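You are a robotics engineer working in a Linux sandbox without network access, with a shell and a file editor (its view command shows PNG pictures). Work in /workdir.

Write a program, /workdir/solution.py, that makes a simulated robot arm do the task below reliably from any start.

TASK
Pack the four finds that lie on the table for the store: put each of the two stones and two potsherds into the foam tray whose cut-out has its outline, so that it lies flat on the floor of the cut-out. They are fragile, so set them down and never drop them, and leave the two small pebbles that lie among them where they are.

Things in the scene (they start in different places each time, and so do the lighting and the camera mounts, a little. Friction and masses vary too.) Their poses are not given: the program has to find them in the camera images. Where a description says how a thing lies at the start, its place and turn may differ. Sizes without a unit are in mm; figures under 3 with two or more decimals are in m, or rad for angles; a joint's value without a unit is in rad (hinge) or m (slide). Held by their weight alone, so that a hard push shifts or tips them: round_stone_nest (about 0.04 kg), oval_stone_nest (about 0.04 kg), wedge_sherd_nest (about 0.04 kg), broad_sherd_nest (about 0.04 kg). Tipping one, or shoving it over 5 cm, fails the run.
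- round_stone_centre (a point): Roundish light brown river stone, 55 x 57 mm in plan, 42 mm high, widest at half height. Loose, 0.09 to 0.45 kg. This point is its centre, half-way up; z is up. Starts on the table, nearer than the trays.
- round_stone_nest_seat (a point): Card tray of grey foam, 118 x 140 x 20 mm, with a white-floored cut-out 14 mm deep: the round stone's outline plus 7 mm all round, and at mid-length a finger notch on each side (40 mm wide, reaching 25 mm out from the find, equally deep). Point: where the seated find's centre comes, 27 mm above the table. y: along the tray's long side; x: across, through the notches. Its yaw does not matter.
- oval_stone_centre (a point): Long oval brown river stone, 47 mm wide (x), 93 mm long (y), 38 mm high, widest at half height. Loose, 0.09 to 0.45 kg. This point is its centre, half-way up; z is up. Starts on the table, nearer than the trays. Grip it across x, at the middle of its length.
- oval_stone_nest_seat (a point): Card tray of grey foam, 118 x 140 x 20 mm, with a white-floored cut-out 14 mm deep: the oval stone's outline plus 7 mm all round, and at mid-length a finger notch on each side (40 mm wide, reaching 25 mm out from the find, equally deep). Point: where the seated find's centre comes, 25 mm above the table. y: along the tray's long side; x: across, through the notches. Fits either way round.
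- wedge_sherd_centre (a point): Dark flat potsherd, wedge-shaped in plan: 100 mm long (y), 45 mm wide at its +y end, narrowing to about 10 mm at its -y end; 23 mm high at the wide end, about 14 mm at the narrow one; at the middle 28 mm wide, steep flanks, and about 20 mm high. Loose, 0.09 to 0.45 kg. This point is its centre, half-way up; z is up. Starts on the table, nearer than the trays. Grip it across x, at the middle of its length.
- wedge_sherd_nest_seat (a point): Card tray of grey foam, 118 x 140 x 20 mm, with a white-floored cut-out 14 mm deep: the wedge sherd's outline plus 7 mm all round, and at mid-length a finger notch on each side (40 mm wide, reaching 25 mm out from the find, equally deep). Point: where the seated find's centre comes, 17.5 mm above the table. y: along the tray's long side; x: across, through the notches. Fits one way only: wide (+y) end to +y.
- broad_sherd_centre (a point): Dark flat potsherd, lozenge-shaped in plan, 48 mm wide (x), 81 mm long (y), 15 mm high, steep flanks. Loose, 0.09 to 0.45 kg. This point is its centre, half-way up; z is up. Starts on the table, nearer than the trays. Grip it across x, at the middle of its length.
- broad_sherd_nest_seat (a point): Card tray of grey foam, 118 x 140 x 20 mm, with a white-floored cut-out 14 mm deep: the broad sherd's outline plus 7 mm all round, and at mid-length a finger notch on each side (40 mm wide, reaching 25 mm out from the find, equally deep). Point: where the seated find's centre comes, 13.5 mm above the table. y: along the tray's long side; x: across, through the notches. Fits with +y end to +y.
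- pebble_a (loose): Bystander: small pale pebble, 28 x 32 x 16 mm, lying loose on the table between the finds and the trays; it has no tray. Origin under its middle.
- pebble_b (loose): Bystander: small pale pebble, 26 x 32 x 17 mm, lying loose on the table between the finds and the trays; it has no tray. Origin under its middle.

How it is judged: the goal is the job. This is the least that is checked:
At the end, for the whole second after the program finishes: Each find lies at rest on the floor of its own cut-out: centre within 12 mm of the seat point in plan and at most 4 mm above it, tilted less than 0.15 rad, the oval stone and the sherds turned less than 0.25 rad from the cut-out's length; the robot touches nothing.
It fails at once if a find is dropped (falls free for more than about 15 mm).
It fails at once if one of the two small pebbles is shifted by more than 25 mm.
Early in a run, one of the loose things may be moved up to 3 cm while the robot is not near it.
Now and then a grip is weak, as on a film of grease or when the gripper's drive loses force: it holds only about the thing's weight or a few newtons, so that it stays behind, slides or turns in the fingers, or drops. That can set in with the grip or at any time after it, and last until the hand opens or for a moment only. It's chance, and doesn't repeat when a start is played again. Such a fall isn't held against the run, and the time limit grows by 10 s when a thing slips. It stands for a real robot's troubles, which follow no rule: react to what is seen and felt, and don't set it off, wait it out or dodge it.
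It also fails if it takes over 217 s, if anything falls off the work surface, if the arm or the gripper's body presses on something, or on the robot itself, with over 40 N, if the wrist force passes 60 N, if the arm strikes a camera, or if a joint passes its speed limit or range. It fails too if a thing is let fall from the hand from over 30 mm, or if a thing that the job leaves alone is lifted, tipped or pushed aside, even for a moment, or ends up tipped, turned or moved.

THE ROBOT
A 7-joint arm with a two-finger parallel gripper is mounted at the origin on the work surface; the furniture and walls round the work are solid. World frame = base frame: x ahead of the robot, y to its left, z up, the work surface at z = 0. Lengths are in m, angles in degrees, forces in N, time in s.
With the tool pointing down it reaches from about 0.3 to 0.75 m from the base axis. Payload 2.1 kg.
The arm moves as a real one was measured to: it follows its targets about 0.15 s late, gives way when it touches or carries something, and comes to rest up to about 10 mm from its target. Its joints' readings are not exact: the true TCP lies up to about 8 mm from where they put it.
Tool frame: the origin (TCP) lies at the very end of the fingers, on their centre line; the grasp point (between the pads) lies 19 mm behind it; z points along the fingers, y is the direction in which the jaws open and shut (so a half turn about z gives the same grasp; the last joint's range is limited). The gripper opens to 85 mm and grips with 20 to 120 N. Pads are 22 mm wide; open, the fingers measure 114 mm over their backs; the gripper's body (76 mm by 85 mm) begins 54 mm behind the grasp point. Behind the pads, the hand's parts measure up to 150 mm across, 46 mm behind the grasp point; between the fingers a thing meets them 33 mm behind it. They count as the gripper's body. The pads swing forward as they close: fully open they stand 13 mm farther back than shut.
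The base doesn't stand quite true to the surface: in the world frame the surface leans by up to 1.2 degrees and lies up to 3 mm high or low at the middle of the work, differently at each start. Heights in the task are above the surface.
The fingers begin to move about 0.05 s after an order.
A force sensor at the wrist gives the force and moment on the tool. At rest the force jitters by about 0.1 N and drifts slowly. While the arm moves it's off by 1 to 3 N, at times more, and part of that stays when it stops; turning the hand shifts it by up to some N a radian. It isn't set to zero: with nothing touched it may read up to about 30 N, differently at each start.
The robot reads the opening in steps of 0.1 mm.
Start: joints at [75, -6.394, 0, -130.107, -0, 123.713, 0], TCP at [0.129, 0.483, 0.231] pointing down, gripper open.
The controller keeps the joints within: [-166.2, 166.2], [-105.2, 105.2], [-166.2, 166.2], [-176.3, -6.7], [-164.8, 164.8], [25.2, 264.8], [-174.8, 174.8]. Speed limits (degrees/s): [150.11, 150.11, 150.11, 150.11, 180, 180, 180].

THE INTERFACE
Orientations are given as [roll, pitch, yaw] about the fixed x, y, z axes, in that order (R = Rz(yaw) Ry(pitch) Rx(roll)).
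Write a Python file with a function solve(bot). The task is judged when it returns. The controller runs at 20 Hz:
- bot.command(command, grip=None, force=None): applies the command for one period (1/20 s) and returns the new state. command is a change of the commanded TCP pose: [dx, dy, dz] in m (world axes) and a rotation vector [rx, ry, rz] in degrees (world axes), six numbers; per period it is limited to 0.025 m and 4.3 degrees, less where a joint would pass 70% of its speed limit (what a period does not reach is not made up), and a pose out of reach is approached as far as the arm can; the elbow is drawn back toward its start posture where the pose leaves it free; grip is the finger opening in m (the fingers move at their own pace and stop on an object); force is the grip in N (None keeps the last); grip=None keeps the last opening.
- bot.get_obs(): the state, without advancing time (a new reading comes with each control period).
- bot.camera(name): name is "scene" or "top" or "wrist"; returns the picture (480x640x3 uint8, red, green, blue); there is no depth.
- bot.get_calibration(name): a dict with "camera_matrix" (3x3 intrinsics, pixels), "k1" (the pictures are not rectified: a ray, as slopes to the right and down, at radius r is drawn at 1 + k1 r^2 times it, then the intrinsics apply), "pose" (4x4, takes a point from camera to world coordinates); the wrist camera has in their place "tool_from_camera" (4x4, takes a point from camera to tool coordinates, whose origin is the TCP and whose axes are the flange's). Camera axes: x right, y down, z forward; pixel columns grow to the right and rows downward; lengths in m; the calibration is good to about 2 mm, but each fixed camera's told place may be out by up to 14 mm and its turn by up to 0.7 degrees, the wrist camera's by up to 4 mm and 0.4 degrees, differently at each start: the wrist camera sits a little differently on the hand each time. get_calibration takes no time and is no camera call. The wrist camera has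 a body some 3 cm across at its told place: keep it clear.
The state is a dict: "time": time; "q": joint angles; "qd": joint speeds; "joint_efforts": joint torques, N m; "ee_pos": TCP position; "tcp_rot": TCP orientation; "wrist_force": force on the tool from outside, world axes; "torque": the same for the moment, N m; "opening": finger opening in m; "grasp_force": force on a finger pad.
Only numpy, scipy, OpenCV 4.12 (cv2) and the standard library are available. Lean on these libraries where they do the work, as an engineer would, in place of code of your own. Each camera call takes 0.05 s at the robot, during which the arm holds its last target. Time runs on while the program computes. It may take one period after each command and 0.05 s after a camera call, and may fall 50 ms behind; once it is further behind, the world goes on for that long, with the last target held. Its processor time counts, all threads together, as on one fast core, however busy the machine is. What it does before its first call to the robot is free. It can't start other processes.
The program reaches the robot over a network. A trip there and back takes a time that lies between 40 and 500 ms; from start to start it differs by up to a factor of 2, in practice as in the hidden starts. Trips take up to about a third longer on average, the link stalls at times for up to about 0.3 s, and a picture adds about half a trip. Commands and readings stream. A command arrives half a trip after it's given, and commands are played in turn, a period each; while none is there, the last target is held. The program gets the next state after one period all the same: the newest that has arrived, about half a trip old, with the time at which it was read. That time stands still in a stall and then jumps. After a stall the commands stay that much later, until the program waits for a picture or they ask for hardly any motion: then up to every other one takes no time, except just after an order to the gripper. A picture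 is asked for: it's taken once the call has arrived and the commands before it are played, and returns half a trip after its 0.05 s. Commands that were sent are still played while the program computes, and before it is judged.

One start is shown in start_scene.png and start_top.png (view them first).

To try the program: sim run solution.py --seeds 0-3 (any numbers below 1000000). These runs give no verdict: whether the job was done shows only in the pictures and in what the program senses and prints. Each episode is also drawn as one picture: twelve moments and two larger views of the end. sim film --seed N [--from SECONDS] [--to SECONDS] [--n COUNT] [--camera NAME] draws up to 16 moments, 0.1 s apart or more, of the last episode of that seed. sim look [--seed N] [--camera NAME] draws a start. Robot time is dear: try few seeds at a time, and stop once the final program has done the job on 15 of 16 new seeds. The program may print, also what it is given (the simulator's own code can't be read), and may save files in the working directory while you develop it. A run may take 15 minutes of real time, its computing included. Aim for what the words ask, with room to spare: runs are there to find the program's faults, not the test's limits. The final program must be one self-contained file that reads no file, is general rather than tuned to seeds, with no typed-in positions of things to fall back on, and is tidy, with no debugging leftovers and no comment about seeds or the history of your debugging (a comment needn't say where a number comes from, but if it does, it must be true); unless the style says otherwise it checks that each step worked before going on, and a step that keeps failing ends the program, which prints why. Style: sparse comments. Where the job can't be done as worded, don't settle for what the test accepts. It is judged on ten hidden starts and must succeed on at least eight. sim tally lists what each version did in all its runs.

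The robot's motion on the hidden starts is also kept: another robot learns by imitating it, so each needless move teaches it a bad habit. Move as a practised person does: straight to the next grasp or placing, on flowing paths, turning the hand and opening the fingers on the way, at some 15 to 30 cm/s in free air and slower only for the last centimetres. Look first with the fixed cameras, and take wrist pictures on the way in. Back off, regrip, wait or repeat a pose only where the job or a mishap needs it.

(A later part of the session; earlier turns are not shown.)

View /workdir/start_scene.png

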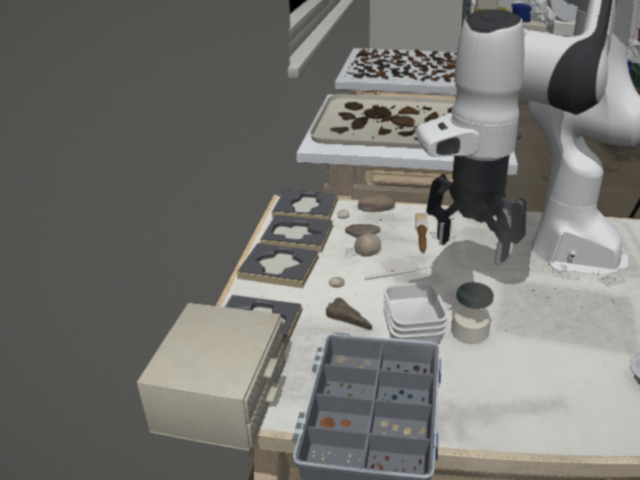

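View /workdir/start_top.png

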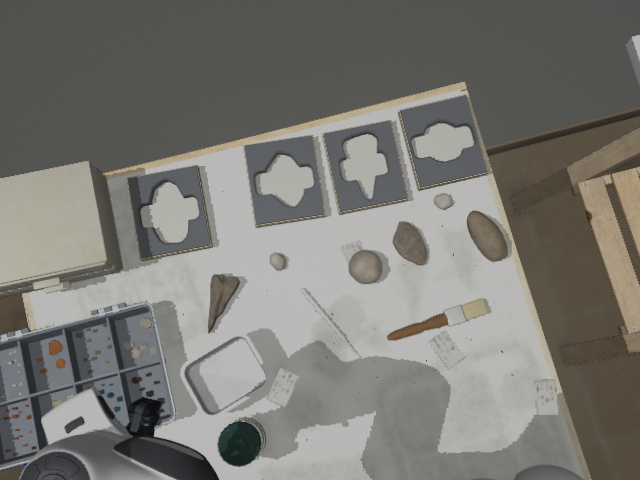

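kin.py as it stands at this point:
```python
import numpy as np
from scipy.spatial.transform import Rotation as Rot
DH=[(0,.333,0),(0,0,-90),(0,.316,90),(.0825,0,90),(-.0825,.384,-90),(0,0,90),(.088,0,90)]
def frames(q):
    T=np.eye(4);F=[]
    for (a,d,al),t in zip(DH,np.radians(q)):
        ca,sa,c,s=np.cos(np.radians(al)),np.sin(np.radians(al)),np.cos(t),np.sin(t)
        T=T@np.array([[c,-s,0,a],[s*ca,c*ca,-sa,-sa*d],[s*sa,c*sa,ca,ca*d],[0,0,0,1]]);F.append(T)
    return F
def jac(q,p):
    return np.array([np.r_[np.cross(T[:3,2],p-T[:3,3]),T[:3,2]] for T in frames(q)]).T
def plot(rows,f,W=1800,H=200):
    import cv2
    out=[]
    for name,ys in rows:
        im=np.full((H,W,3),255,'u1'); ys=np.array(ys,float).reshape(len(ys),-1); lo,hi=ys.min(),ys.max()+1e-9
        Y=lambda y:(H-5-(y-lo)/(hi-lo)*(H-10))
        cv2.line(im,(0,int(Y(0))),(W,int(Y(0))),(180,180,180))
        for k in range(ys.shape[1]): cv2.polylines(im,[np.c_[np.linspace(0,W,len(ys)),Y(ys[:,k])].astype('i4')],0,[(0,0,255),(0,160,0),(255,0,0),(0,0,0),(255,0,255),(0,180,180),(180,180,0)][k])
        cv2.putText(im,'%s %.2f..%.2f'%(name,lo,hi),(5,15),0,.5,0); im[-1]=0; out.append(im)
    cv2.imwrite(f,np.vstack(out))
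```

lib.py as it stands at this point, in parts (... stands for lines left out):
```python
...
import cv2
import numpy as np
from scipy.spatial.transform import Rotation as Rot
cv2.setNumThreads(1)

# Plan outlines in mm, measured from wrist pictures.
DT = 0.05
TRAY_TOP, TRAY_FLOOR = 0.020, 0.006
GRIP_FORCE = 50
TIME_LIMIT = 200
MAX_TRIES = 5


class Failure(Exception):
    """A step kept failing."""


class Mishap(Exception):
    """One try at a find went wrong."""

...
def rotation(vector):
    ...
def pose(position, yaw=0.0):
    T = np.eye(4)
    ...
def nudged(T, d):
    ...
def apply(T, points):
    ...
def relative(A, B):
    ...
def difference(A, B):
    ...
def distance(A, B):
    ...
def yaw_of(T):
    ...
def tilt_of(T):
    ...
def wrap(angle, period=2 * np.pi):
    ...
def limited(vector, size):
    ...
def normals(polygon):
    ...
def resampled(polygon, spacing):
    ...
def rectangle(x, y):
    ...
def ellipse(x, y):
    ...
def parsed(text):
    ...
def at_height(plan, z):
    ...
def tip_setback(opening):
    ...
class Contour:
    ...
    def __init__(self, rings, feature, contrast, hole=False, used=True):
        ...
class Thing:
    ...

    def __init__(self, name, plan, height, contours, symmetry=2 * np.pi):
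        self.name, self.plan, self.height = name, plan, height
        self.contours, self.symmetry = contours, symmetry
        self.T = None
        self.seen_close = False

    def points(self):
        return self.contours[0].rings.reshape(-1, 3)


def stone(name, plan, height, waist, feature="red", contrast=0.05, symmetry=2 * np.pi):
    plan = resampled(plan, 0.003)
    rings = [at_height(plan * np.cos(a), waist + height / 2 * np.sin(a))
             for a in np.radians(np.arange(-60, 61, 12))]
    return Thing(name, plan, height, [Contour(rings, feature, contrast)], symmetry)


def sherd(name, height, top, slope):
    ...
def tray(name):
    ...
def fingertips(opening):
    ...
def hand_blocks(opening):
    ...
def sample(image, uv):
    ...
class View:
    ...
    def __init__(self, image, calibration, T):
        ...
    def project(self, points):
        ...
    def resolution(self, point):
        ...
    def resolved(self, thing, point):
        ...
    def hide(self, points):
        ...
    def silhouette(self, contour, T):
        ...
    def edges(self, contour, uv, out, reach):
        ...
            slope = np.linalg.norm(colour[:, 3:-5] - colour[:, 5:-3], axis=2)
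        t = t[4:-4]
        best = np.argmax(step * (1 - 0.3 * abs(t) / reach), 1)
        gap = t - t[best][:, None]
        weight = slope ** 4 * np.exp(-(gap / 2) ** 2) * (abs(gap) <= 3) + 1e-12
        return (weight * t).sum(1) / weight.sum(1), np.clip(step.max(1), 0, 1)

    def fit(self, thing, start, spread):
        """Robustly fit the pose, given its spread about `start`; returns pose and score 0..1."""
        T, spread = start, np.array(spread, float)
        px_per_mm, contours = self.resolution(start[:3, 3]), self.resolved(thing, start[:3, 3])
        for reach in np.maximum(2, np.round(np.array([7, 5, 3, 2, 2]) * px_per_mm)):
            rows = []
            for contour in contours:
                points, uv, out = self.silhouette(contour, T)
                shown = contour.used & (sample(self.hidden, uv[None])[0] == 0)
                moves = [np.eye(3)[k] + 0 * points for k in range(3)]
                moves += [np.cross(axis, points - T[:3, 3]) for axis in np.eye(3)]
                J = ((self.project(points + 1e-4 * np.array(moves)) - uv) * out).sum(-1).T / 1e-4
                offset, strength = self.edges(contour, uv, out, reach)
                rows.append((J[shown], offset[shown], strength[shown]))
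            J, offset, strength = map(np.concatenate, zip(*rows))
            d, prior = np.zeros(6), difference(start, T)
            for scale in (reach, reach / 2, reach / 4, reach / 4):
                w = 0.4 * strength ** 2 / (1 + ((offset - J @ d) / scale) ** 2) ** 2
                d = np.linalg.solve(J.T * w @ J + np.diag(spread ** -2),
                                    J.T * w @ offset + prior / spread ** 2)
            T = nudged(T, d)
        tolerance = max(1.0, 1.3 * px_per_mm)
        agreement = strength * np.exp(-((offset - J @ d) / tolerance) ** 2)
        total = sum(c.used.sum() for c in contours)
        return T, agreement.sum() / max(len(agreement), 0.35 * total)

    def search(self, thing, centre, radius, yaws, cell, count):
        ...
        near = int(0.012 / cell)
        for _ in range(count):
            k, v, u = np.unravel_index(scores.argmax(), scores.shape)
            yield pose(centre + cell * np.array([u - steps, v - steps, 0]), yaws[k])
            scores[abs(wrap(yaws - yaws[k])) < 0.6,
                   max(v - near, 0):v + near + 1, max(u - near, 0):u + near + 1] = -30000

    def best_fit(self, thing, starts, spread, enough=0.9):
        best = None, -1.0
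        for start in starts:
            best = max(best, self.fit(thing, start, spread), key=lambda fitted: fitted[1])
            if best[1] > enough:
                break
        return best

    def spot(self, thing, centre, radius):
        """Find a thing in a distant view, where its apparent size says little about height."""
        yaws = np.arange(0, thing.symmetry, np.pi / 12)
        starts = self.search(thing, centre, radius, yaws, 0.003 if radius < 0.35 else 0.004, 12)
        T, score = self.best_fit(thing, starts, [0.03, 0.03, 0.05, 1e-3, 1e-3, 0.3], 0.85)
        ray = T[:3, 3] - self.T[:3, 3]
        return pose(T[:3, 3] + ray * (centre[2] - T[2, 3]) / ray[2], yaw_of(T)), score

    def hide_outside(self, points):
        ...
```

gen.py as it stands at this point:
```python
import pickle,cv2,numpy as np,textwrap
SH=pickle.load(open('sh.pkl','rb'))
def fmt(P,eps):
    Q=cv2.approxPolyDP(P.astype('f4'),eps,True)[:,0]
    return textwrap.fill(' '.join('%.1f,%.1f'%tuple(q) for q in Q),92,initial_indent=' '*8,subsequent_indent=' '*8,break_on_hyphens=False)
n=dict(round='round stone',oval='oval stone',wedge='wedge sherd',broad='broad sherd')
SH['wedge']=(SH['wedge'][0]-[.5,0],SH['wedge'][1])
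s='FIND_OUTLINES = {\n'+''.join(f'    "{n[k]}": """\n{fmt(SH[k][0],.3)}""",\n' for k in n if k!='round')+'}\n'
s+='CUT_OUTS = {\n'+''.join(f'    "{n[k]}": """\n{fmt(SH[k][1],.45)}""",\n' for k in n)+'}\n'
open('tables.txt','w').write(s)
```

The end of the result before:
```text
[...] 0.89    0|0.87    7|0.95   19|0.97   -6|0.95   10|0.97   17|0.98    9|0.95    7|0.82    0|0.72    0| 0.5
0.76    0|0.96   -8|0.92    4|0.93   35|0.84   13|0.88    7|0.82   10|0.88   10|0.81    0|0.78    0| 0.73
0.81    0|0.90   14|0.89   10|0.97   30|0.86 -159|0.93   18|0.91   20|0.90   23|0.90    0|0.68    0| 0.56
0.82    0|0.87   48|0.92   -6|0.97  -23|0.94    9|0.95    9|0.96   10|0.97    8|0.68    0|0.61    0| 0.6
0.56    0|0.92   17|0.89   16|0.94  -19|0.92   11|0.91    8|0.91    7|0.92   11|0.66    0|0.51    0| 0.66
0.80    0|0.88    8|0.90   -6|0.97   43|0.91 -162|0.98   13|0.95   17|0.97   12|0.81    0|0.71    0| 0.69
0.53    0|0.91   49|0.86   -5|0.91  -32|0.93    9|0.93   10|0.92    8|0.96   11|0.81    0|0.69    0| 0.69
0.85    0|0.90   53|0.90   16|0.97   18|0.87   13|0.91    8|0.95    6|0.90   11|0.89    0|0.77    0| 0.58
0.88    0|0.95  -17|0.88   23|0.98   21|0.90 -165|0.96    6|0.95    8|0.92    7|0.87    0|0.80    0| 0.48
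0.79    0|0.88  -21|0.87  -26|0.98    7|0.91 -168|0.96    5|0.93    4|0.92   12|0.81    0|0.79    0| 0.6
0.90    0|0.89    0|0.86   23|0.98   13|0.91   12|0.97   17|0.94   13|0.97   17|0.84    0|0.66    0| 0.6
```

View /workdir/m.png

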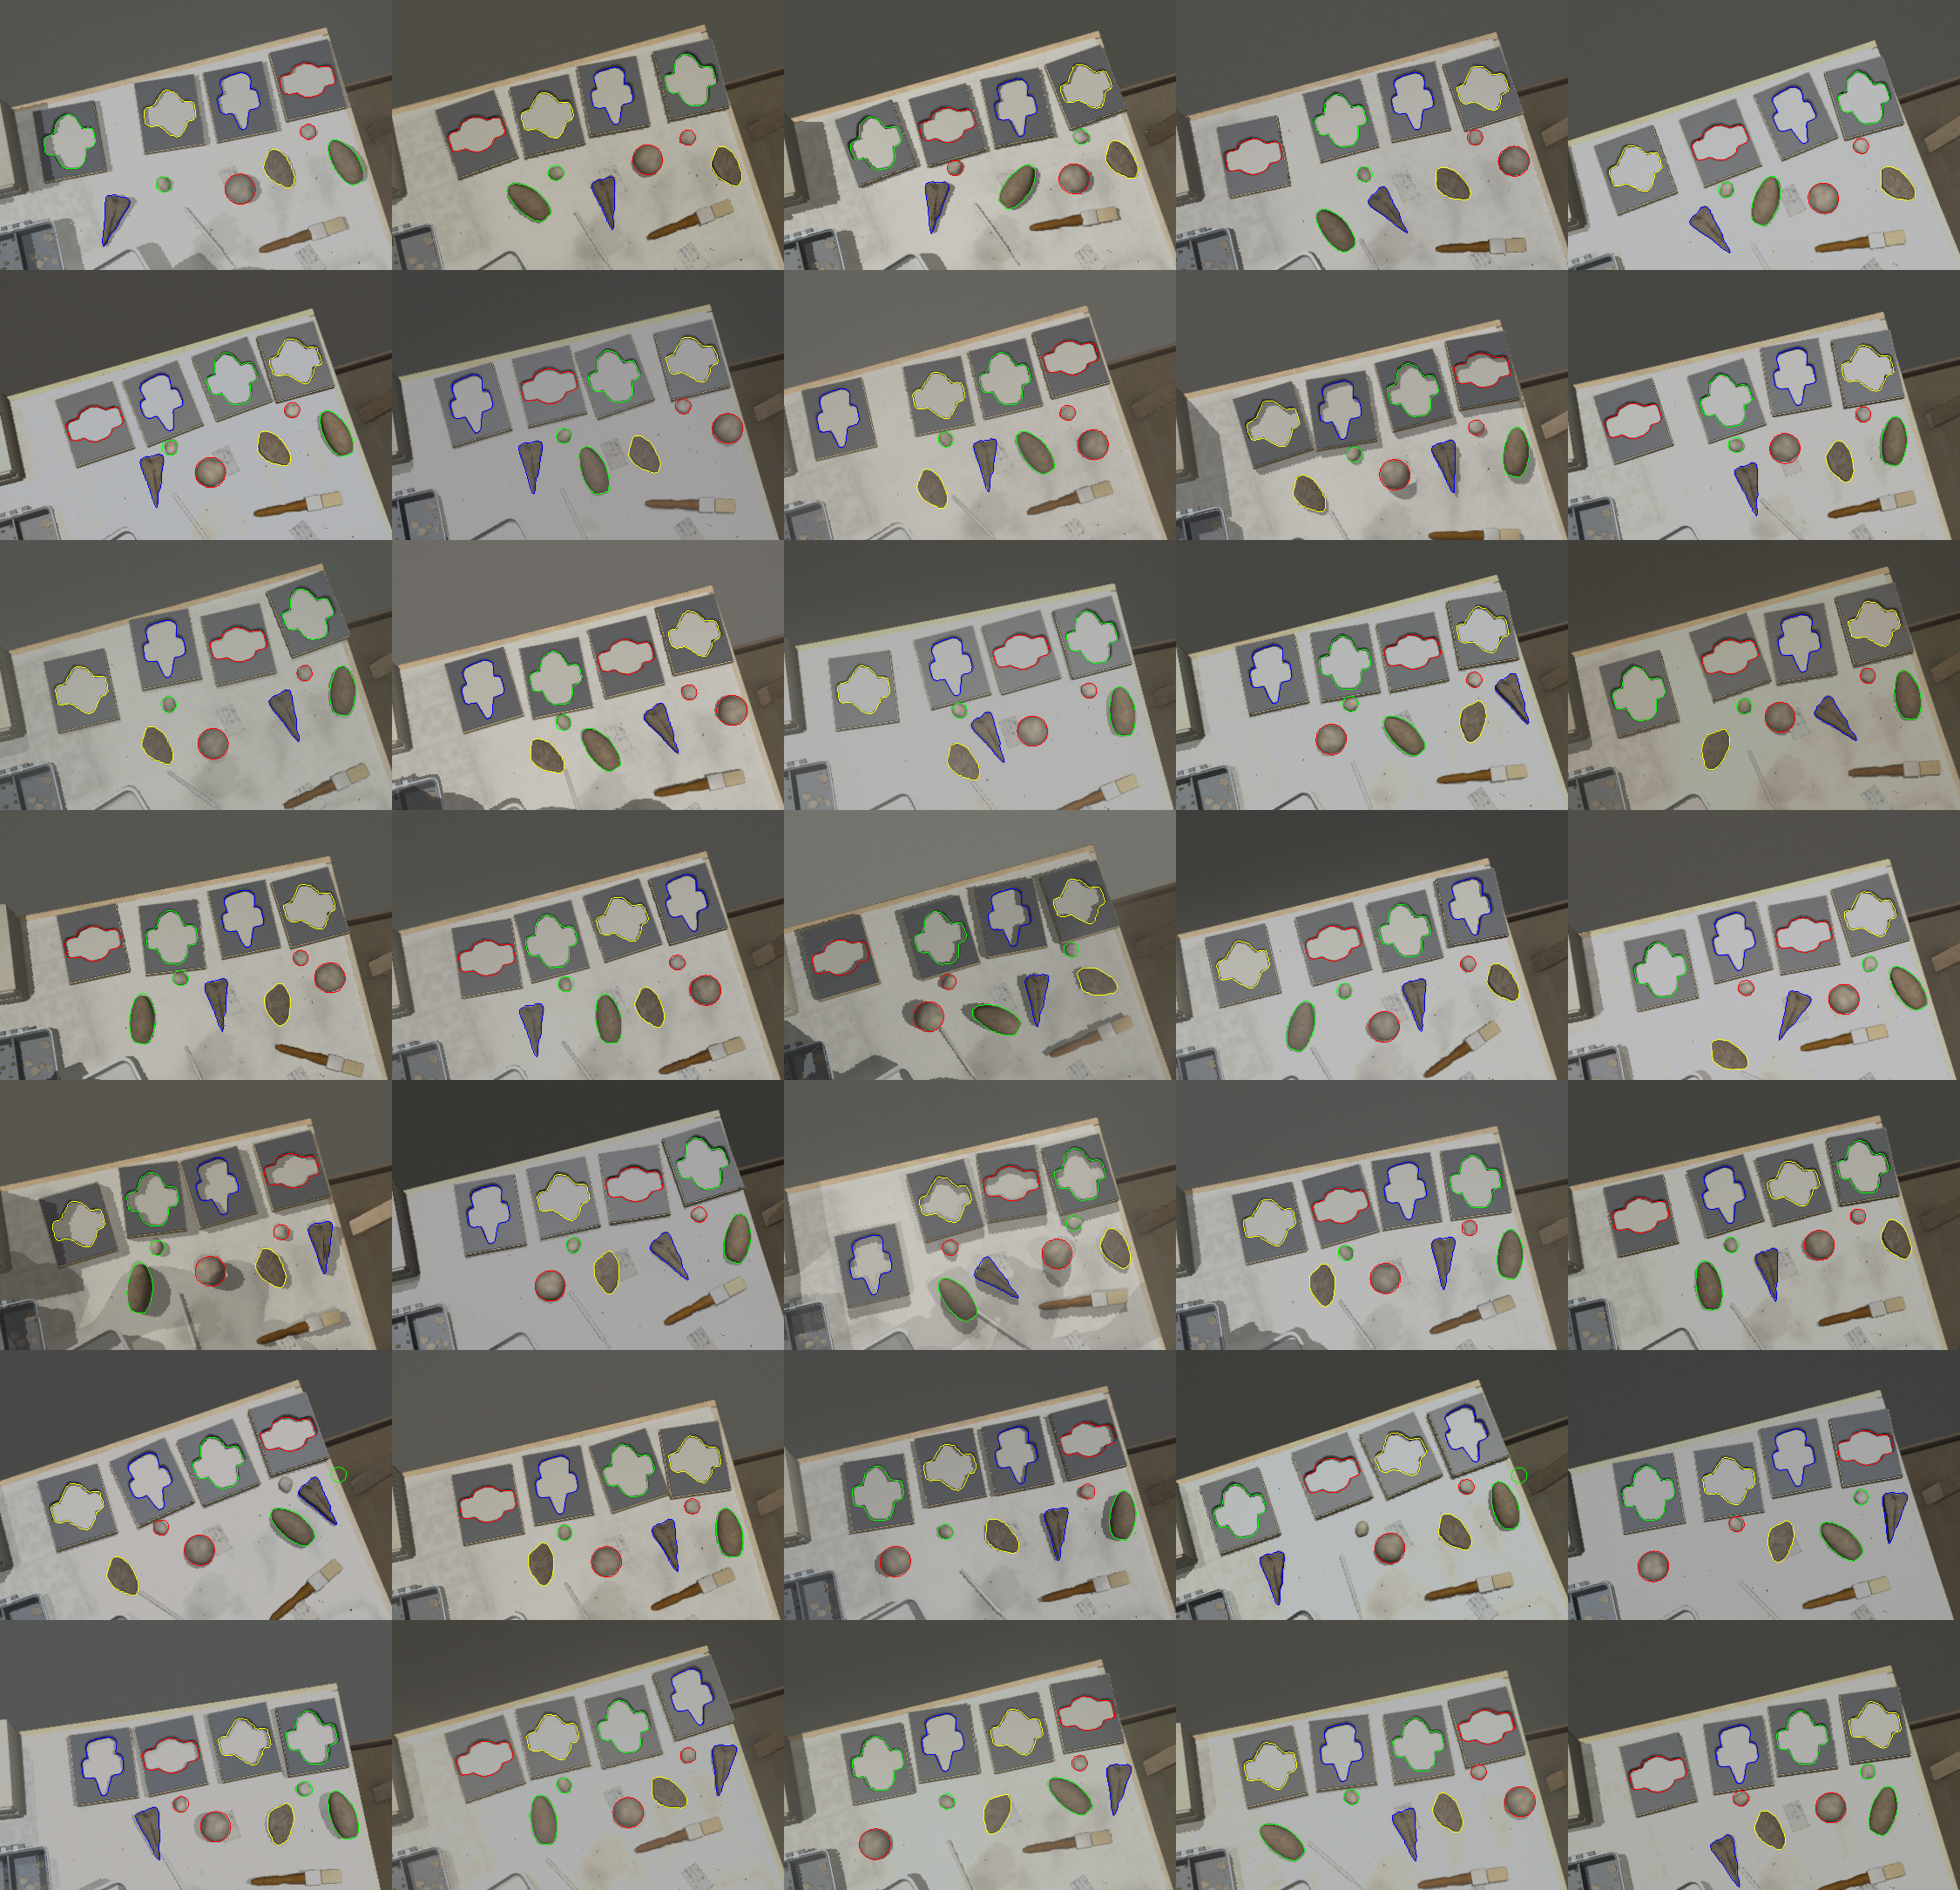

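```bash
cd /workdir; python3 - <<'E'
s=open('body.txt').read()
s=s.replace("def fit(self, thing, start, spread):","def fit(self, thing, start, spread, must_show=0.4):").replace("0.35 * total","must_show * total")
s=s.replace("spread, enough=0.9):","spread, enough=0.9, must_show=0.4):").replace("best = max(best, self.fit(thing, start, spread), key=lambda fitted: fitted[1])","best = max(best, self.fit(thing, start, spread, must_show), key=lambda f: f[1])")
s=s.replace('''        T, score = self.best_fit(thing, starts, [0.03, 0.03, 0.05, 1e-3, 1e-3, 0.3], 0.85)
''','''        spread = [0.03, 0.03, 0.05, 1e-3, 1e-3, 0.3]
        T, _ = self.best_fit(thing, starts, spread, 0.8, 0.8)
        T, score = self.best_fit(thing, [T, T @ HALF_TURN], spread, 1.0, 0.8)
''')
s=s.replace("MAX_TRIES = 5\n","""MAX_TRIES = 5
HALF_TURN = np.diag([-1.0, -1.0, 1.0, 1.0])
TOOL_IN_HAND = np.diag([1.0, -1.0, -1.0, 1.0])  # the hand frame is the tool frame with z up
""")
s=s.replace('''    def points(self):
        return self.contours[0].rings.reshape(-1, 3)
''','''    def surface(self):
        return self.contours[0].rings.reshape(-1, 3)

    def block(self):
        return apply(self.T, np.r_[at_height(self.plan, 0), at_height(self.plan, self.height)])
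''')
s+='''

# ---------------------------------------------------------------- motion

LINKS = [(0, 0.333, 0), (0, 0, -90), (0, 0.316, 90), (0.0825, 0, 90), (-0.0825, 0.384, -90),
         (0, 0, 90), (0.088, 0.280, 90)]
# The arm's give and joint friction, fitted to recorded moves.
JOINT_STIFFNESS = np.diag([39.0, 30, 50, 26, 35, 26, 10])
TOOL_STIFFNESS = np.diag([173.0] * 3 + [5.5] * 3)
JOINT_DAMPING = np.array([4.3, 4.4, 5.0, 4.9, 7.0, 2.5, 1.0])
JOINT_FRICTION = np.array([0.41, 0.62, 0.51, 0.48, 0.71, 0.90, 0.25])
ELBOW_RETURN = 0.035
LAG = 0.10


def jacobian(q):
    T, frames = np.eye(4), []
    for (a, d, twist), angle in zip(LINKS, q):
        T = T @ nudged(np.eye(4), [a, 0, 0, np.radians(twist), 0, 0]) @ pose([0, 0, d], angle)
        frames.append(T)
    axes, origins = np.array(frames)[:, :3, 2], np.array(frames)[:, :3, 3]
    return np.c_[np.cross(axes, T[:3, 3] - origins), axes].T


def ease(s):
    s = np.clip(s, 0, 1)
    return s ** 3 * (10 - 15 * s + 6 * s * s)


def to_pose(w):
    return nudged(pose(w[:3], w[5]), [0, 0, 0, w[3], w[4], 0])


def to_waypoint(T):
    """(x, y, z, tilt x, tilt y, yaw), with the yaw inside the last joint's range."""
    bearing = np.arctan2(T[1, 3], T[0, 3])
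    return np.r_[T[:3, 3], tilt_of(T)[:2], bearing + np.clip(wrap(yaw_of(T) - bearing), -2.9, 2.9)]


class Arm:
    """Streams smooth hand paths, leading the target by what friction would hold back."""

    def __init__(self, bot):
        self.bot, self.state = bot, bot.get_obs()
        self.sent = self.hand()
        self.target = to_waypoint(self.sent)
        self.q = np.radians(self.state["q"])
        self.sliding, self.trim = np.zeros(7), np.zeros(6)
        self.clock, self.trip = self.state["time"], 0.5
        self.history = [np.r_[self.clock, self.target]]
        self.states = [self.state]

    def hand(self):
        T = pose(self.state["ee_pos"])
        T[:3, :3] = Rot.from_euler("xyz", self.state["tcp_rot"], degrees=True).as_matrix()
        return T @ TOOL_IN_HAND

    def recent(self, key, count):
        return np.array([state[key] for state in self.states[-count:]])

    def step(self, target, grip=None, touching=False):
        goal = to_pose(target)
        twist = difference(goal, to_pose(self.target))
        J = jacobian(self.q)
        inverse = np.linalg.pinv(J)
        dq = inverse @ twist - ELBOW_RETURN * self.q[2] * (np.eye(7) - inverse @ J)[2]
        self.q, self.target = self.q + dq, np.array(target)
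        self.sliding = np.clip(self.sliding + np.clip(dq / 0.001, -0.4, 0.4), -1, 1)
        torque = 0.9 * JOINT_FRICTION * self.sliding + JOINT_DAMPING * dq / DT
        stiffness = JOINT_STIFFNESS + J.T @ TOOL_STIFFNESS @ J
        lead = J @ np.linalg.solve(stiffness, torque) - LAG * twist / DT
        if not touching:
            self.adjust_trim()
        move = difference(nudged(goal, lead + self.trim), self.sent)
        move = np.r_[limited(move[:3], 0.024), limited(move[3:], np.radians(4.2))]
        self.sent = nudged(self.sent, move)
        self.history.append(np.r_[self.clock + DT, target])
        self.state = self.bot.command([*move[:3], *np.degrees(move[3:])], grip, GRIP_FORCE)
        self.states.append(self.state)
        self.clock = max(self.clock + DT, self.state["time"])

    def due(self, earlier=0.0):
        """Where the hand should have been when the newest state was read."""
        path = np.array(self.history[-60:])
        when = self.state["time"] - self.trip - LAG - earlier
        return to_pose([np.interp(when, path[:, 0], column) for column in path.T[1:]])

    def adjust_trim(self):
        """Integrate the remaining error, except along the path, where timing blurs it."""
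        error = difference(self.due(), self.hand())
        travel = difference(self.due(-0.1), self.due(0.1)) / 0.2
        speed = np.linalg.norm(travel[:3])
        error[:3] -= travel[:3] * (travel[:3] @ error[:3]) / (speed ** 2 + 0.02 ** 2)
        error[5] /= 1 + (travel[5] / 0.1) ** 2
        self.trim += 0.06 * error / (1 + (speed / 0.15) ** 2)
        self.trim = np.r_[limited(self.trim[:3], 0.015), limited(self.trim[3:], 0.04)]

    def hold(self, periods, grip=None, touching=False):
        for _ in range(periods):
            self.step(self.target, grip, touching)

    def picture(self, camera):
        before = self.clock
        image = self.bot.camera(camera)
        self.state = self.bot.get_obs()
        self.states.append(self.state)
        self.clock = max(self.clock, self.state["time"])
        self.trip = min(self.trip, max(self.clock - before - 0.09, 0.06) / 1.5)
        self.history.append(np.r_[self.clock, self.target])
        self.q = np.radians(self.state["q"])
        return image

    def travel(self, goal, grip=None, alarm=None):
        """Arc to a pose, rising before moving off; eases to a halt if `alarm` says so."""
        start = self.target
        across = to_waypoint(goal) - start
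        up = np.eye(6)[2] * max(across[2], 0)
        across -= up
        up_time = 0.35 + up[2] / 0.22
        delay = 0.5 * up_time if start[2] < 0.04 and up[2] > 0 else 0.0
        across_time = 0.3 + max(np.linalg.norm(across[:3]) / 0.19, np.linalg.norm(across[3:]) / 0.7)
        t, pace = 0.0, 1.0
        while t < max(up_time, delay + across_time) and pace > 0:
            if pace < 1 or (alarm and alarm()):
                pace -= 0.2
            t += pace * DT
            self.step(start + up * ease(t / up_time) + across * ease((t - delay) / across_time),
                      grip if t > 1.3 * delay else None, touching=t < self.trip + 0.3)
        return pace == 1

    def lower(self, goal, grip=None, overtravel=0.0, creep=0.015):
        """Line up and sink to a pose, or up to `overtravel` past it; True if stopped by contact."""
        start, goal = self.target, to_waypoint(goal)
        sideways = goal - start
        side_time = 0.4 + max(np.linalg.norm(sideways[:2]) / 0.1, np.linalg.norm(sideways[3:]) / 0.7)
        wait = max(0.0, side_time - 0.35 - (start[2] - goal[2]) / 0.25)
        unloaded = self.state["wrist_force"][2]
        t, z = 0.0, start[2]
        while z > goal[2] - overtravel or t < side_time:
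            t += DT
            speed = np.clip(0.4 * (t - wait), 0, min(0.15, creep + 2.8 * max(z - goal[2], 0)))
            z = max(z - speed * DT, goal[2] - overtravel)
            target = start + sideways * ease(t / side_time)
            target[2] = z
            self.step(target, grip, touching=self.state["ee_pos"][2] < goal[2] + 0.003)
            push = self.recent("wrist_force", 3)[:, 2].mean() - unloaded
            sunk = -np.diff(self.recent("ee_pos", 4)[:, 2]).sum()
            blocked = sunk < 0.001 and self.due()[2, 3] < start[2] - 0.01
            if push > 9 or (push > 2.5 and blocked):
                return True
        return False

    def relax(self, grip=None):
        """Take back the push that built up before a contact was reported."""
        start = self.target
        excess = max(self.state["ee_pos"][2] - 0.001 - start[2], 0)
        for k in range(1, 5):
            self.step(start + np.eye(6)[2] * excess * ease(k / 4), grip, touching=True)

    def close(self):
        """Shut the fingers and wait until they have stopped."""
        began, before = self.clock, self.state["opening"]
        while self.clock < began + 2.5:
            self.step(self.target, 0.0, touching=True)
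            openings = self.recent("opening", 3)
            firm = self.state["grasp_force"] > 0.5 * GRIP_FORCE
            stalled = np.ptp(self.recent("opening", 8)) < 0.0003 and openings[-1] < before - 0.002
            if np.ptp(openings) < 0.0005 and firm or stalled:
                break


# ---------------------------------------------------------------- the job

FLAT = [0.02, 0.02, 0.005, 0.01, 0.01, 0.3]
LEVELLED = [0.02, 0.02, 0.0003, 0.005, 0.005, 0.3]
IN_GRIP = [0.008, 0.008, 0.001, 0.015, 0.015, 0.2]
ASKEW = [0.02, 0.02, 0.010, 0.2, 0.2, 0.3]


class Find:
    """A find with its tray, and how it is gripped."""

    def __init__(self, thing, tip_height, seat_symmetry):
        self.thing, self.tray, self.name = thing, tray(thing.name), thing.name
        self.tip_height, self.seat_symmetry = tip_height, seat_symmetry
        self.disturbed = False

    def span(self, shift=0.0):
        """Centre and width of the part between the pads."""
        y = self.thing.plan[abs(self.thing.plan[:, 0] - shift) < 0.010, 1]
        return (y.max() + y.min()) / 2, np.ptp(y)

    def seat(self):
        return self.tray.T @ pose([0, 0, TRAY_FLOOR])


class Packer:
    def __init__(self, bot):
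        self.finds = [
            Find(stone("round stone", ellipse(0.028, 0.028), 0.042, 0.021, 0.035, 0.01), 0.008, np.pi),
            Find(stone("oval stone", parsed(FIND_OUTLINES["oval stone"]), 0.038, 0.021, 0.05),
                 0.007, np.pi),
            Find(sherd("wedge sherd", 0.023, 0.019, 0.09), 0.004, 2 * np.pi),
            Find(sherd("broad sherd", 0.015, 0.0135, 0.0), 0.003, 2 * np.pi)]
        self.pebbles = [stone("pebble", ellipse(0.0145, 0.0145), 0.017, 0.008, 0.02, 0.01)
                        for _ in range(2)]
        self.things = [f.thing for f in self.finds] + [f.tray for f in self.finds] + self.pebbles
        self.top, self.wrist = bot.get_calibration("top"), bot.get_calibration("wrist")
        self.mount, self.mount_known = TOOL_IN_HAND @ self.wrist["tool_from_camera"], False
        self.table_points, self.top_errors = [], []
        self.arm = Arm(bot)

    # -------- what is where

    def table_height(self, at):
        """A plane through the heights seen so far, held near z = 0 while they are few."""
        rows = [np.r_[1, p[:2] - at[:2], p[2]] / sd for p, sd in self.table_points]
        rows = np.array(rows + list(np.eye(3, 4) / [[0.007], [0.012], [0.012]]))
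        return np.linalg.lstsq(rows[:, :3], rows[:, 3], rcond=None)[0][0]

    def relief(self, points, skip):
        """Height above the table of whatever lies at each of the points."""
        def cells(T, plan):
            return np.round(apply(T, at_height(plan, 0))[:, :2] * 1000 + 1000).astype("i4")

        grid = np.zeros((2000, 2000), "u1")
        for find in self.finds:
            cv2.fillPoly(grid, [cells(find.tray.T, find.tray.plan)], round(TRAY_TOP * 1000))
            cv2.fillPoly(grid, [cells(find.tray.T, find.tray.surface()[:, :2])],
                         round(TRAY_FLOOR * 1000))
        for thing in self.pebbles + [f.thing for f in self.finds if f is not skip]:
            top = thing.T[2, 3] + thing.height - self.table_height(thing.T[:3, 3])
            plan = thing.plan + normals(thing.plan) * (0.005 if thing in self.pebbles else 0.002)
            cv2.fillPoly(grid, [cells(thing.T, plan)], int(top * 1000))
        u, v = np.moveaxis(np.round(points[..., :2] * 1000 + 1000).astype(int), -1, 0)
        return grid[v, u] / 1000

    def top_view(self):
        view = View(self.arm.picture("top"), self.top, self.top["pose"])
        eye, axis = view.T[:3, 3], view.T[:3, 2]
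        return view, eye - axis * eye[2] / axis[2]

    def survey(self):
        for _ in range(3):
            view, centre = self.top_view()
            missing = []
            for thing in self.things:
                if thing is self.pebbles[0]:
                    view.hide_outside(np.concatenate([t.block() for t in self.things[:-2]]))
                thing.T, score = view.spot(thing, centre, 0.33 if thing in self.pebbles else 0.4)
                if score > 0.55 or thing in self.pebbles:
                    view.hide(thing.block())
                else:
                    missing.append(thing.name)
            if not missing:
                return
        raise Failure("the top camera does not show the " + ", ".join(missing))

    def wrist_view(self):
        self.arm.hold(2)
        image = self.arm.picture("wrist")
        hand, opening = self.arm.hand(), self.arm.state["opening"]
        if not self.mount_known and opening > 0.04 and self.arm.state["grasp_force"] < 1:
            self.calibrate_mount(View(image, self.wrist, self.mount), opening)
        view = View(image, self.wrist, hand @ self.mount)
        for block in hand_blocks(opening):
            view.hide(apply(hand, block))
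        return view

    def calibrate_mount(self, view, opening):
        starts = [pose([x, y, 0]) for x in (0, -0.004, 0.004) for y in (0, -0.004, 0.004)]
        T, score = view.best_fit(fingertips(opening), starts, [0.004] * 3 + [1e-4] * 3)
        if score > 0.7 and np.linalg.norm(T[:3, 3]) < 0.009:
            self.mount, self.mount_known = relative(T, self.mount), True

    def locate(self, view, thing, radius=0.06, turn=0.5):
        """Fit a thing lying flat on the table near where it was last seen."""
        centre = np.r_[thing.T[:2, 3], self.table_height(thing.T[:3, 3])]
        turn = min(turn, thing.symmetry / 2)
        yaws = yaw_of(thing.T) + np.arange(-turn, turn + 0.001, 0.125)
        return view.best_fit(thing, view.search(thing, centre, radius, yaws, 0.0025, 4), FLAT, 0.8)

    def locate_askew(self, view, thing, radius):
        """Fit a find that may have landed any way round, on a tray or on an edge."""
        yaws = np.arange(0, thing.symmetry, 0.17)
        table = self.table_height(thing.T[:3, 3])
        starts = [T for z in (0.003, TRAY_TOP)
                  for T in view.search(thing, np.r_[thing.T[:2, 3], table + z], radius, yaws, 0.003, 3)]
        T, _ = view.best_fit(thing, starts, ASKEW, 0.95, 0.6)
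        starts = [T, T @ HALF_TURN] + [T @ nudged(np.eye(4), np.r_[0, 0, 0, tilt, 0])
                                       for tilt in np.r_[np.eye(2), -np.eye(2)] * 0.3]
        return view.best_fit(thing, starts, ASKEW, 1.0, 0.6)

    def record(self, view, thing, T, height_sd):
        """Keep a close measurement, and carry the top camera's error over to the other things."""
        self.table_points.append((T[:3, 3], height_sd))
        level = pose([*T[:2, 3], self.table_height(T[:3, 3])], yaw_of(T))
        T, _ = view.fit(thing, level, LEVELLED)
        if not thing.seen_close:
            before = self.top_error()
            self.top_errors.append(before + (T - thing.T)[:2, 3])
            for other in self.things:
                if not other.seen_close:
                    other.T[:2, 3] += self.top_error() - before
        thing.T, thing.seen_close = T, True

    def top_error(self):
        return np.median(self.top_errors, 0) if self.top_errors else np.zeros(2)

    def update_neighbours(self, view, find):
        view.hide(apply(find.thing.T, find.thing.surface()))
        for thing in [f.thing for f in self.finds if f is not find] + self.pebbles:
            if distance(thing.T, find.thing.T) < 0.13 and thing.T[2, 3] < 0.015:
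                T, score = self.locate(view, thing, 0.04)
                if score > 0.6:
                    thing.T, thing.seen_close = T, True
                    view.hide(apply(T, thing.surface()))

    def is_seated(self, view, find):
        """Whether the find, whose pose was just fitted, lies flat inside its cut-out."""
        if distance(find.thing.T, find.tray.T) > 0.1:
            return False
        view.hide(apply(find.thing.T, find.thing.surface()))
        T, score = self.locate(view, find.tray, 0.02, 0.25)
        if score > 0.5:
            find.tray.T = T
        lie = relative(find.seat(), find.thing.T)
        hole = parsed(CUT_OUTS[find.name]).astype("f4")
        room = min(cv2.pointPolygonTest(hole, p, True)
                   for p in apply(lie, at_height(find.thing.plan, 0))[:, :2].tolist())
        flat = find.thing.symmetry < 1 or np.linalg.norm(tilt_of(lie)) < 0.12
        return room > -0.001 and np.hypot(*lie[:2, 3]) < 0.009 and lie[2, 3] < 0.006 and flat

    # -------- picking

    def hand_yaw(self, find):
        """The grasp yaw that keeps the wrist nearest mid-range, both picking and placing."""
        def strain(yaw, T):
            return abs(wrap(yaw - np.arctan2(T[1, 3], T[0, 3])))

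        here, there = find.thing.T, find.tray.T
        if find.thing.symmetry < 1:
            return yaw_of(there) + np.pi * (strain(yaw_of(there), there) > np.pi / 2)
        either_way = find.seat_symmetry < 4
        costs = [max(strain(yaw_of(here) + a, here), 0 if either_way else strain(yaw_of(there) + a, there))
                 for a in (0, np.pi)]
        return yaw_of(here) + np.pi * np.argmin(costs)

    def look_at(self, find, height=0.09):
        """Move above a find, opening the fingers to suit, and take a wrist picture."""
        T = find.thing.T
        above = pose([*T[:2, 3], self.table_height(T[:3, 3]) + height], self.hand_yaw(find))
        self.arm.travel(above, max(find.span()[1] + 0.016, 0.05) if self.mount_known else None)
        return self.wrist_view()

    def sight(self, find):
        """Measure a find from close above; returns the picture."""
        thing = find.thing
        view = self.look_at(find, 0.12 if find.disturbed else 0.09)
        if not find.disturbed:
            T, score = self.locate(view, thing)
            if score > 0.65:
                self.record(view, thing, T, 0.003)
                return view
        for _ in range(3):
            T, score = self.locate_askew(view, thing, 0.13)
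            if score < 0.55:
                self.search_from_top(find)
            elif distance(T, self.arm.hand()) > 0.04:
                thing.T = T
            else:
                thing.T, thing.seen_close = self.resting(view, find, T, score), True
                return view
            view = self.look_at(find, 0.11)
        raise Failure(f"the {find.name} cannot be seen clearly")

    def resting(self, view, find, T, score):
        """Prefer lying flat on the table, a cut-out or the foam, if that fits about as well."""
        table = self.table_height(T[:3, 3])
        under = self.relief(apply(T, at_height(find.thing.plan * 0.8, 0)), find)
        starts = [pose([*T[:2, 3], table + z], yaw_of(T)) for z in np.unique(under)]
        flat, flat_score = view.best_fit(find.thing, starts, LEVELLED, 1.0, 0.6)
        return flat if flat_score > score - 0.07 else T

    def search_from_top(self, find):
        here = self.arm.target[:2]
        self.arm.travel(pose([*(0.32 * here / np.linalg.norm(here)), 0.22], self.arm.target[5]))
        view, centre = self.top_view()
        T, score = view.spot(find.thing, centre, 0.4)
        if score < 0.45:
            raise Failure(f"the {find.name} is lost from sight")
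        find.thing.T = nudged(T, [*self.top_error(), 0, 0, 0, 0])

    def plan_grasp(self, find):
        """The hand pose and opening nearest the ideal that keep the fingers off other things."""
        thing, yaw = find.thing, self.hand_yaw(find)
        table = self.table_height(thing.T[:3, 3])
        turns = np.arange(-6, 7) * 0.25 if thing.symmetry < 1 else [0.0]
        pad = np.mgrid[-0.013:0.0131:0.002, 0:0.0161:0.002].reshape(2, -1).T
        options, prints = [], []
        for turn in turns:
            for shift in [0.0] if thing.symmetry < 1 else [0.0, -0.004, 0.004, -0.008, 0.008]:
                for gap in (0.008, 0.006, 0.004):
                    middle, width = find.span(shift)
                    centre = apply(thing.T, np.array([shift, middle, thing.height / 2]))
                    hand = pose(centre - [0, 0, thing.height / 2 - find.tip_height], yaw + turn)
                    side = pad + [0, width / 2 + gap]
                    prints.append(apply(hand, at_height(np.r_[side, -side], 0)))
                    cost = 0.003 * abs(turn) + 0.4 * abs(shift) + 0.5 * (0.008 - gap)
                    options.append((cost, hand, width, gap))
        floors = table + self.relief(np.array(prints), find).max(1) + 0.002
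        raises = np.maximum(floors - [option[1][2, 3] for option in options], 0)
        best = np.argmin(raises + [option[0] for option in options])
        _, hand, width, gap = options[best]
        hand[2, 3] += min(raises[best], thing.height / 2) - tip_setback(width)
        return hand, width, gap

    def pick(self, find):
        """Grip the find; returns its pose in the hand."""
        arm = self.arm
        hand, width, gap = self.plan_grasp(find)
        if arm.lower(hand, width + 2 * gap):
            arm.relax()
            if arm.state["ee_pos"][2] > hand[2, 3] + max(0.008, find.thing.height / 4):
                raise Mishap("a finger landed on something")
        arm.close()
        opening, force = arm.state["opening"], arm.state["grasp_force"]
        if abs(opening - width) > 0.012 or force < 0.3 * GRIP_FORCE:
            arm.hold(6, width + 2 * gap, touching=True)
            raise Mishap(f"poor grip ({opening * 1000:.0f} mm, {force:.0f} N)")
        held = relative(arm.hand(), find.thing.T)
        held[1, 3] = relative(hand, find.thing.T)[1, 3]
        return held

    # -------- placing

    def seating_pose(self, find, held):
        """The hand pose that seats the find, leaning the hand only if the find hangs askew."""
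        lean = tilt_of(held) if find.thing.symmetry > 1 else np.zeros(3)
        if np.linalg.norm(lean) < 0.1:
            lean = np.zeros(3)
        middle = apply(held, np.array([0, 0, find.thing.height / 2]))
        held = nudged(pose(middle, yaw_of(held) * (find.thing.symmetry > 1)), np.r_[0, 0, 0, lean])
        hand = find.seat() @ pose([0, 0, find.thing.height / 2]) @ np.linalg.inv(held)
        if find.seat_symmetry < 4 and abs(wrap(yaw_of(hand) - self.arm.target[5])) > np.pi / 2:
            hand = find.seat() @ HALF_TURN @ relative(find.seat(), hand)
        return hand

    def carry(self, find, held, goal):
        """Carry the find to above a hand pose, as low as clears what lies on the way."""
        arm = self.arm
        way = np.linspace(arm.target[:2], goal[:2, 3], 30)[:, None]
        reach = np.mgrid[-0.07:0.071:0.01, -0.07:0.071:0.01].reshape(2, -1).T
        tallest = max(self.relief(way + reach, find).max(), TRAY_TOP)
        hang = -apply(held, at_height(find.thing.plan, 0))[:, 2].min()
        above = goal.copy()
        above[2, 3] = self.table_height(goal[:3, 3]) + tallest + 0.022 + max(hang, 0)
        width = arm.state["opening"]
        return arm.travel(above, alarm=lambda: abs(arm.state["opening"] - width) > 0.004)

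    def see_held(self, view, find, held):
        """Measure the find's pose in the hand; None if it is not there or badly out of place."""
        thing, hand = find.thing, self.arm.hand()
        starts = [hand @ pose([x, 0, 0], turn) @ held
                  for x in (0, -0.01, 0.01) for turn in (0, -0.15, 0.15)]
        T, score = view.best_fit(thing, starts, IN_GRIP, 0.85)
        if score < 0.7:
            starts = [hand @ nudged(pose([x, 0, 0]), [0, 0, z, 0, pitch, 0]) @ held
                      for pitch in (0, -0.25, 0.25) for x in (0, -0.012, 0.012) for z in (0, -0.008)]
            slid, slid_score = view.best_fit(thing, starts, ASKEW)
            if slid_score > score + 0.15:
                T, score = slid, slid_score
        held = relative(hand, T)
        view.hide(apply(T, thing.surface()))
        upright = thing.symmetry < 1 or np.linalg.norm(tilt_of(held)) < 0.3
        return held if score > 0.5 and upright and abs(held[0, 3]) < 0.014 else None

    def release(self, gap=0.009):
        opening = self.arm.state["opening"] + gap
        self.arm.relax(opening)
        self.arm.hold(3, opening, touching=True)

    def recover_grip(self, find, grasp):
        """After a slip: note where the find fell, or set it back down if it is still held."""
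        arm = self.arm
        arm.hold(8)
        if arm.state["opening"] > 0.004:
            above = grasp.copy()
            above[2, 3] = arm.target[2] + (0.025 if distance(grasp, arm.hand()) > 0.04 else 0.0)
            arm.travel(above)
            arm.hold(round(arm.trip / DT) + 2)
        if arm.state["opening"] > 0.004:
            arm.lower(nudged(grasp, [0, 0, 0.03, 0, 0, 0]), overtravel=0.04, creep=0.025)
            self.release(0.02)
        else:
            wide = [s for s in arm.states if s["opening"] > 0.7 * find.span()[1]]
            find.thing.T = pose([*wide[-1]["ee_pos"][:2], 0], yaw_of(find.thing.T))
        raise Mishap("it slipped in the fingers")

    def place(self, find, held):
        """Set the find down in its tray; True if it was felt to reach the cut-out's floor."""
        arm, grasp = self.arm, self.arm.hand()
        for _ in range(3):
            if not self.carry(find, held, self.seating_pose(find, held)):
                self.recover_grip(find, grasp)
            view = self.wrist_view()
            held = self.see_held(view, find, held)
            if held is None:
                self.recover_grip(find, grasp)
            T, score = self.locate(view, find.tray)
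            if score < 0.4:
                continue
            self.record(view, find.tray, T, 0.001)
            goal, width = self.seating_pose(find, held), arm.state["opening"]
            if distance(goal, arm.hand()) > 0.03:
                continue
            touched = arm.lower(goal, overtravel=0.018)
            high = arm.state["ee_pos"][2] - goal[2, 3]
            kept = abs(arm.state["opening"] - width) < 0.002
            if touched and kept and high > 0.007:
                continue
            find.thing.T = arm.hand() @ held
            self.release()
            return touched and kept and abs(high) < 0.004
        self.recover_grip(find, grasp)

    # -------- all together

    def pack(self, find):
        for tries in range(MAX_TRIES + 1):
            view = self.sight(find)
            if self.is_seated(view, find):
                return
            if tries == MAX_TRIES or self.arm.clock > TIME_LIMIT:
                raise Failure(f"the {find.name} is still not seated after {tries} tries")
            self.update_neighbours(view, find)
            find.disturbed = True
            try:
                if self.place(find, self.pick(find)):
                    return
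            except Mishap as mishap:
                print(f"{find.name}: {mishap}; trying again")

    def doubtful_finds(self):
        """Rise clear of the trays and look over all four."""
        middle = np.mean([f.tray.T[:2, 3] for f in self.finds], 0)
        over = self.arm.target[:2] + 0.7 * (middle - self.arm.target[:2])
        self.arm.travel(pose([*over, 0.2], self.arm.target[5]))
        view, doubtful = self.wrist_view(), []
        for find in self.finds:
            T, score = view.fit(find.thing, find.thing.T, IN_GRIP)
            if score > 0.5:
                find.thing.T = T
            if score <= 0.5 or not self.is_seated(view, find):
                doubtful.append(find)
        return doubtful

    def run(self):
        self.survey()
        # The stones go first: they are the tallest obstacles, and forgive an unknown table height.
        for pair in (self.finds[:2], self.finds[2:]):
            for find in sorted(pair, key=lambda f: distance(f.thing.T, self.arm.hand())):
                self.pack(find)
        for find in self.doubtful_finds():
            self.pack(find)


def solve(bot):
    try:
        Packer(bot).run()
        print("All four finds are seated.")
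    except Failure as failure:
        print(f"Stopping: {failure}")
'''
s=s.replace('def stone(name, plan, height, waist, feature="red", contrast=0.05, symmetry=2 * np.pi):','def stone(name, plan, height, waist, contrast, symmetry=2 * np.pi):').replace("Contour(rings, feature, contrast)], symm",'Contour(rings, "red", contrast)], symm')
s=s.replace("find.tray.surface()[:, :2])]","parsed(CUT_OUTS[find.name]))]")
open('solution.py','w').write(open('head.txt').read()+open('tables.txt').read()+s)
E
cat > hook.txt <<'E'

import pickle,time as _time,traceback
_solve=solve
def solve(bot):
    L={'cmd':[],'pics':[],'ev':[],'txt':[],'cal':{n:bot.get_calibration(n) for n in('top','wrist')}};P=[]
    def say(*a):
        s='%.1f '%P[0].arm.clock+' '.join(str(x) for x in a);L['txt'].append(s);print(s)
    r=lambda v:np.round(np.array(v)*1e3,1)
    def wrapm(C,n,f):
        o=getattr(C,n)
        def g(s,*a,**k):
            if C is Packer and not P:P.append(s)
            if C is Arm and n!='step':L['ev'].append((len(L['cmd']),n))
            x=o(s,*a,**k);f(s,x,*a,**k);return x
        setattr(C,n,g)
    wrapm(Arm,'step',lambda s,x,t,*a,**k:L['cmd'].append((s.clock,s.target.copy(),s.sent.copy(),s.state,s.trim.copy(),s.due(),s.hand())))
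    wrapm(Arm,'picture',lambda s,x,c:L['pics'].append(dict(im=x,cam=c,st=s.state,fits=[],n=len(L['cmd']))))
    def bf(s,x,th,*a,**k):
        if x[0] is not None:L['pics'][-1]['fits'].append((th.name,x[0],x[1],s.T,[s.silhouette(c,x[0])[1] for c in th.contours]))
    wrapm(View,'best_fit',bf)
    wrapm(Packer,'survey',lambda s,x:say('survey trip %.2f'%s.arm.trip,[round(f[2],2) .item() for f in L['pics'][-1]['fits'][1::2]]))
    wrapm(Packer,'calibrate_mount',lambda s,x,*a:say('mount',s.mount_known,r((s.mount-TOOL_IN_HAND@s.wrist['tool_from_camera'])[:3,3])))
    wrapm(Packer,'record',lambda s,x,v,th,T,sd:say('see',th.name,'%.2f'%L['pics'][-1]['fits'][-1][2],'z',r(T[2,3]),r(th.T[2,3]),'off',r((th.T-s.arm.hand())[:2,3])))
    wrapm(Packer,'locate_askew',lambda s,x,*a:say('askew %.2f'%x[1],r(x[0][:3,3]),tilt_of(x[0]).round(2)))
    wrapm(Packer,'see_held',lambda s,x,v,f,h:say('  held',[round(q[2],2).item() for q in L['pics'][-1]['fits']],None if x is None else (r(difference(x,h)[:3]),np.degrees(difference(x,h)[3:]).round(1))))
    wrapm(Arm,'lower',lambda s,x,g,*a,**k:k and say('  down',x,r(difference(s.hand(),g)[:3]),np.degrees(difference(s.hand(),g)[3:]).round(1)))
    wrapm(Arm,'close',lambda s,x:say('  grip',r(s.state['opening']),round(s.state['grasp_force']),r(difference(s.hand(),to_pose(s.target))[:3])))
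    wrapm(Arm,'travel',lambda s,x,*a,**k:x or say('  ALARM',r(s.state['opening'])))
    def sd(s,x,v,f):
        l=relative(f.seat(),f.thing.T)
        if distance(f.thing.T,f.tray.T)<.1:say('seated',f.name,x,r(l[:3,3]),'yaw %.1f'%np.degrees(yaw_of(l)),'tilt %.2f'%np.linalg.norm(tilt_of(l)))
    wrapm(Packer,'is_seated',sd)
    try:_solve(bot)
    except Exception:traceback.print_exc();print(traceback.format_exc())
    n='d/r_%d.pkl'%(_time.time()*1000%1e8);pickle.dump(L,open(n,'wb'));print(n)
E
cat > show.py <<'E'
import sys,pickle,cv2,numpy as np
from kin import plot
from solution import difference,to_pose
L=pickle.load(open(sys.argv[1],'rb'));ims=[]
for p in L['pics'][int(sys.argv[2]) if len(sys.argv)>2 else 1:][:12]:
    im=p['im'][...,::-1].copy()
    for i,(n,T,s,_,cs) in enumerate(p['fits']):
        for c in cs:
            for u in c: cv2.circle(im,tuple(u.round().astype(int)),1,(0,255,0) if s>.6 else (0,0,255),-1)
        cv2.putText(im,'%s %.2f'%(n,s),(5,35+15*i),0,.5,(255,0,0),2)
    cv2.putText(im,'%.1f'%p['st']['time'],(5,15),0,.6,(0,0,255),2);ims.append(im)
ims+=[ims[0]*0]*(-len(ims)%3)
cv2.imwrite('m.png',np.vstack([np.hstack(ims[i:i+3]) for i in range(0,len(ims),3)]))
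C=L['cmd'];E=np.array([difference(c[6],c[5]) for c in C])
plot([('z',[[c[1][2],c[6][2,3]] for c in C]),('e',E[:,:3]*1e3),('r',np.degrees(E[:,3:])),('trim',[c[4][:3]*1e3 for c in C]),('lead',[difference(c[2],to_pose(c[1]))[:3]*1e3 for c in C]),('F',[c[3]['wrist_force']-C[0][3]['wrist_force'] for c in C]),('open/gf',[[c[3]['opening']*1e3,c[3]['grasp_force']] for c in C])],'m2.png')
E
cat solution.py hook.txt > dbg.py; sim run dbg.py --seeds 1
```

```text
seed 1: ran (43.22 s, 1.74 s of it while the program computed)
  peaks (forces smoothed over 0.04 s; joint_speed as a share of its limit): {'wrist_N': 13.95, 'joint_speed': 0.4}
  printed:
    0.5 survey trip 0.25 [0.84, 0.87, 0.88, 0.97, 0.97, 0.97, 0.95, 0.96, 0.78, 0.78]
    3.9 mount True [-0.   3.5 -2.1]
    3.9 see oval stone 0.93 z 4.1 3.5 off [ 13.5 -11.6]
    5.8   grip 43.8 51 [-0.6  0.3  0. ]
    9.1   held [0.92] (array([-0.1,  0.7,  0.4]), array([-0. , -0.3,  1.1]))
    9.1 see oval stone tray 0.95 z -0.2 -0.1 off [ 6.8 -9.5]
    10.7   down True [-1.4  0.8  1.5] [-0.1  0.1 -0.2]
    13.3 see round stone 0.83 z -1.0 0.6 off [ -7.8 -22.8]
    15.2   grip 51.7 53 [ 2.4 -3.2  0.7]
    18.3   held [0.92] (array([1.1, 0.2, 0.9]), array([ 0. , -0.3,  0.6]))
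    18.3 see round stone tray 0.91 z 2.3 2.3 off [3.5 7.2]
    19.8   down True [-0.5 -1.7  0.1] [-0.1  0.1 -0. ]
    22.9 see wedge sherd 0.69 z 0.7 1.1 off [ 3.5 -1.6]
    24.8   grip 30.5 48 [1.  0.  0.7]
    27.1   held [0.78] (array([ 1. ,  0.4, -0.1]), array([ 0.1, -0.1,  0.4]))
    27.1 see wedge sherd tray 0.93 z 0.3 0.5 off [-0.4 -1.9]
    28.5   down True [-2.4 -0.6 -1.1] [-0.5 -0.   0.4]
    31.5 see broad sherd 0.89 z -0.2 -0.3 off [ 1.  -4.2]
    33.4   grip 44.7 53 [1.7 1.1 1.9]
    36.5   held [0.9] (array([1.8, 0.8, 0.3]), array([-0.1, -0.3, -4.8]))
    36.5 see broad sherd tray 0.94 z 0.6 1.0 off [-0.6  1.4]
    37.8   down True [-1.4 -0.5  2.7] [ 0.3  0.3 -0.7]
    40.0 seated round stone True [-1.2 -3.5  1.8] yaw -19.1 tilt 0.01
    40.0 seated oval stone True [-0.1  1.2 -0.8] yaw -3.1 tilt 0.00
    40.0 seated wedge sherd True [-2.9  0.7  3.1] yaw 0.1 tilt 0.00
    40.0 seated broad sherd False [-1.1 -2.1  7. ] yaw -0.1 tilt 0.01
    41.6 askew 0.88 [553.  320.1   7.8] [ 0.36 -0.03  0.  ]
    41.6 seated broad sherd True [-0.6 -0.6  0.4] yaw -0.7 tilt 0.00
    All four finds are seated.
    d/r_17881198.pkl
seed 1 drawn, picture: /workdir/pics/film_4_1.png
1 run
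```

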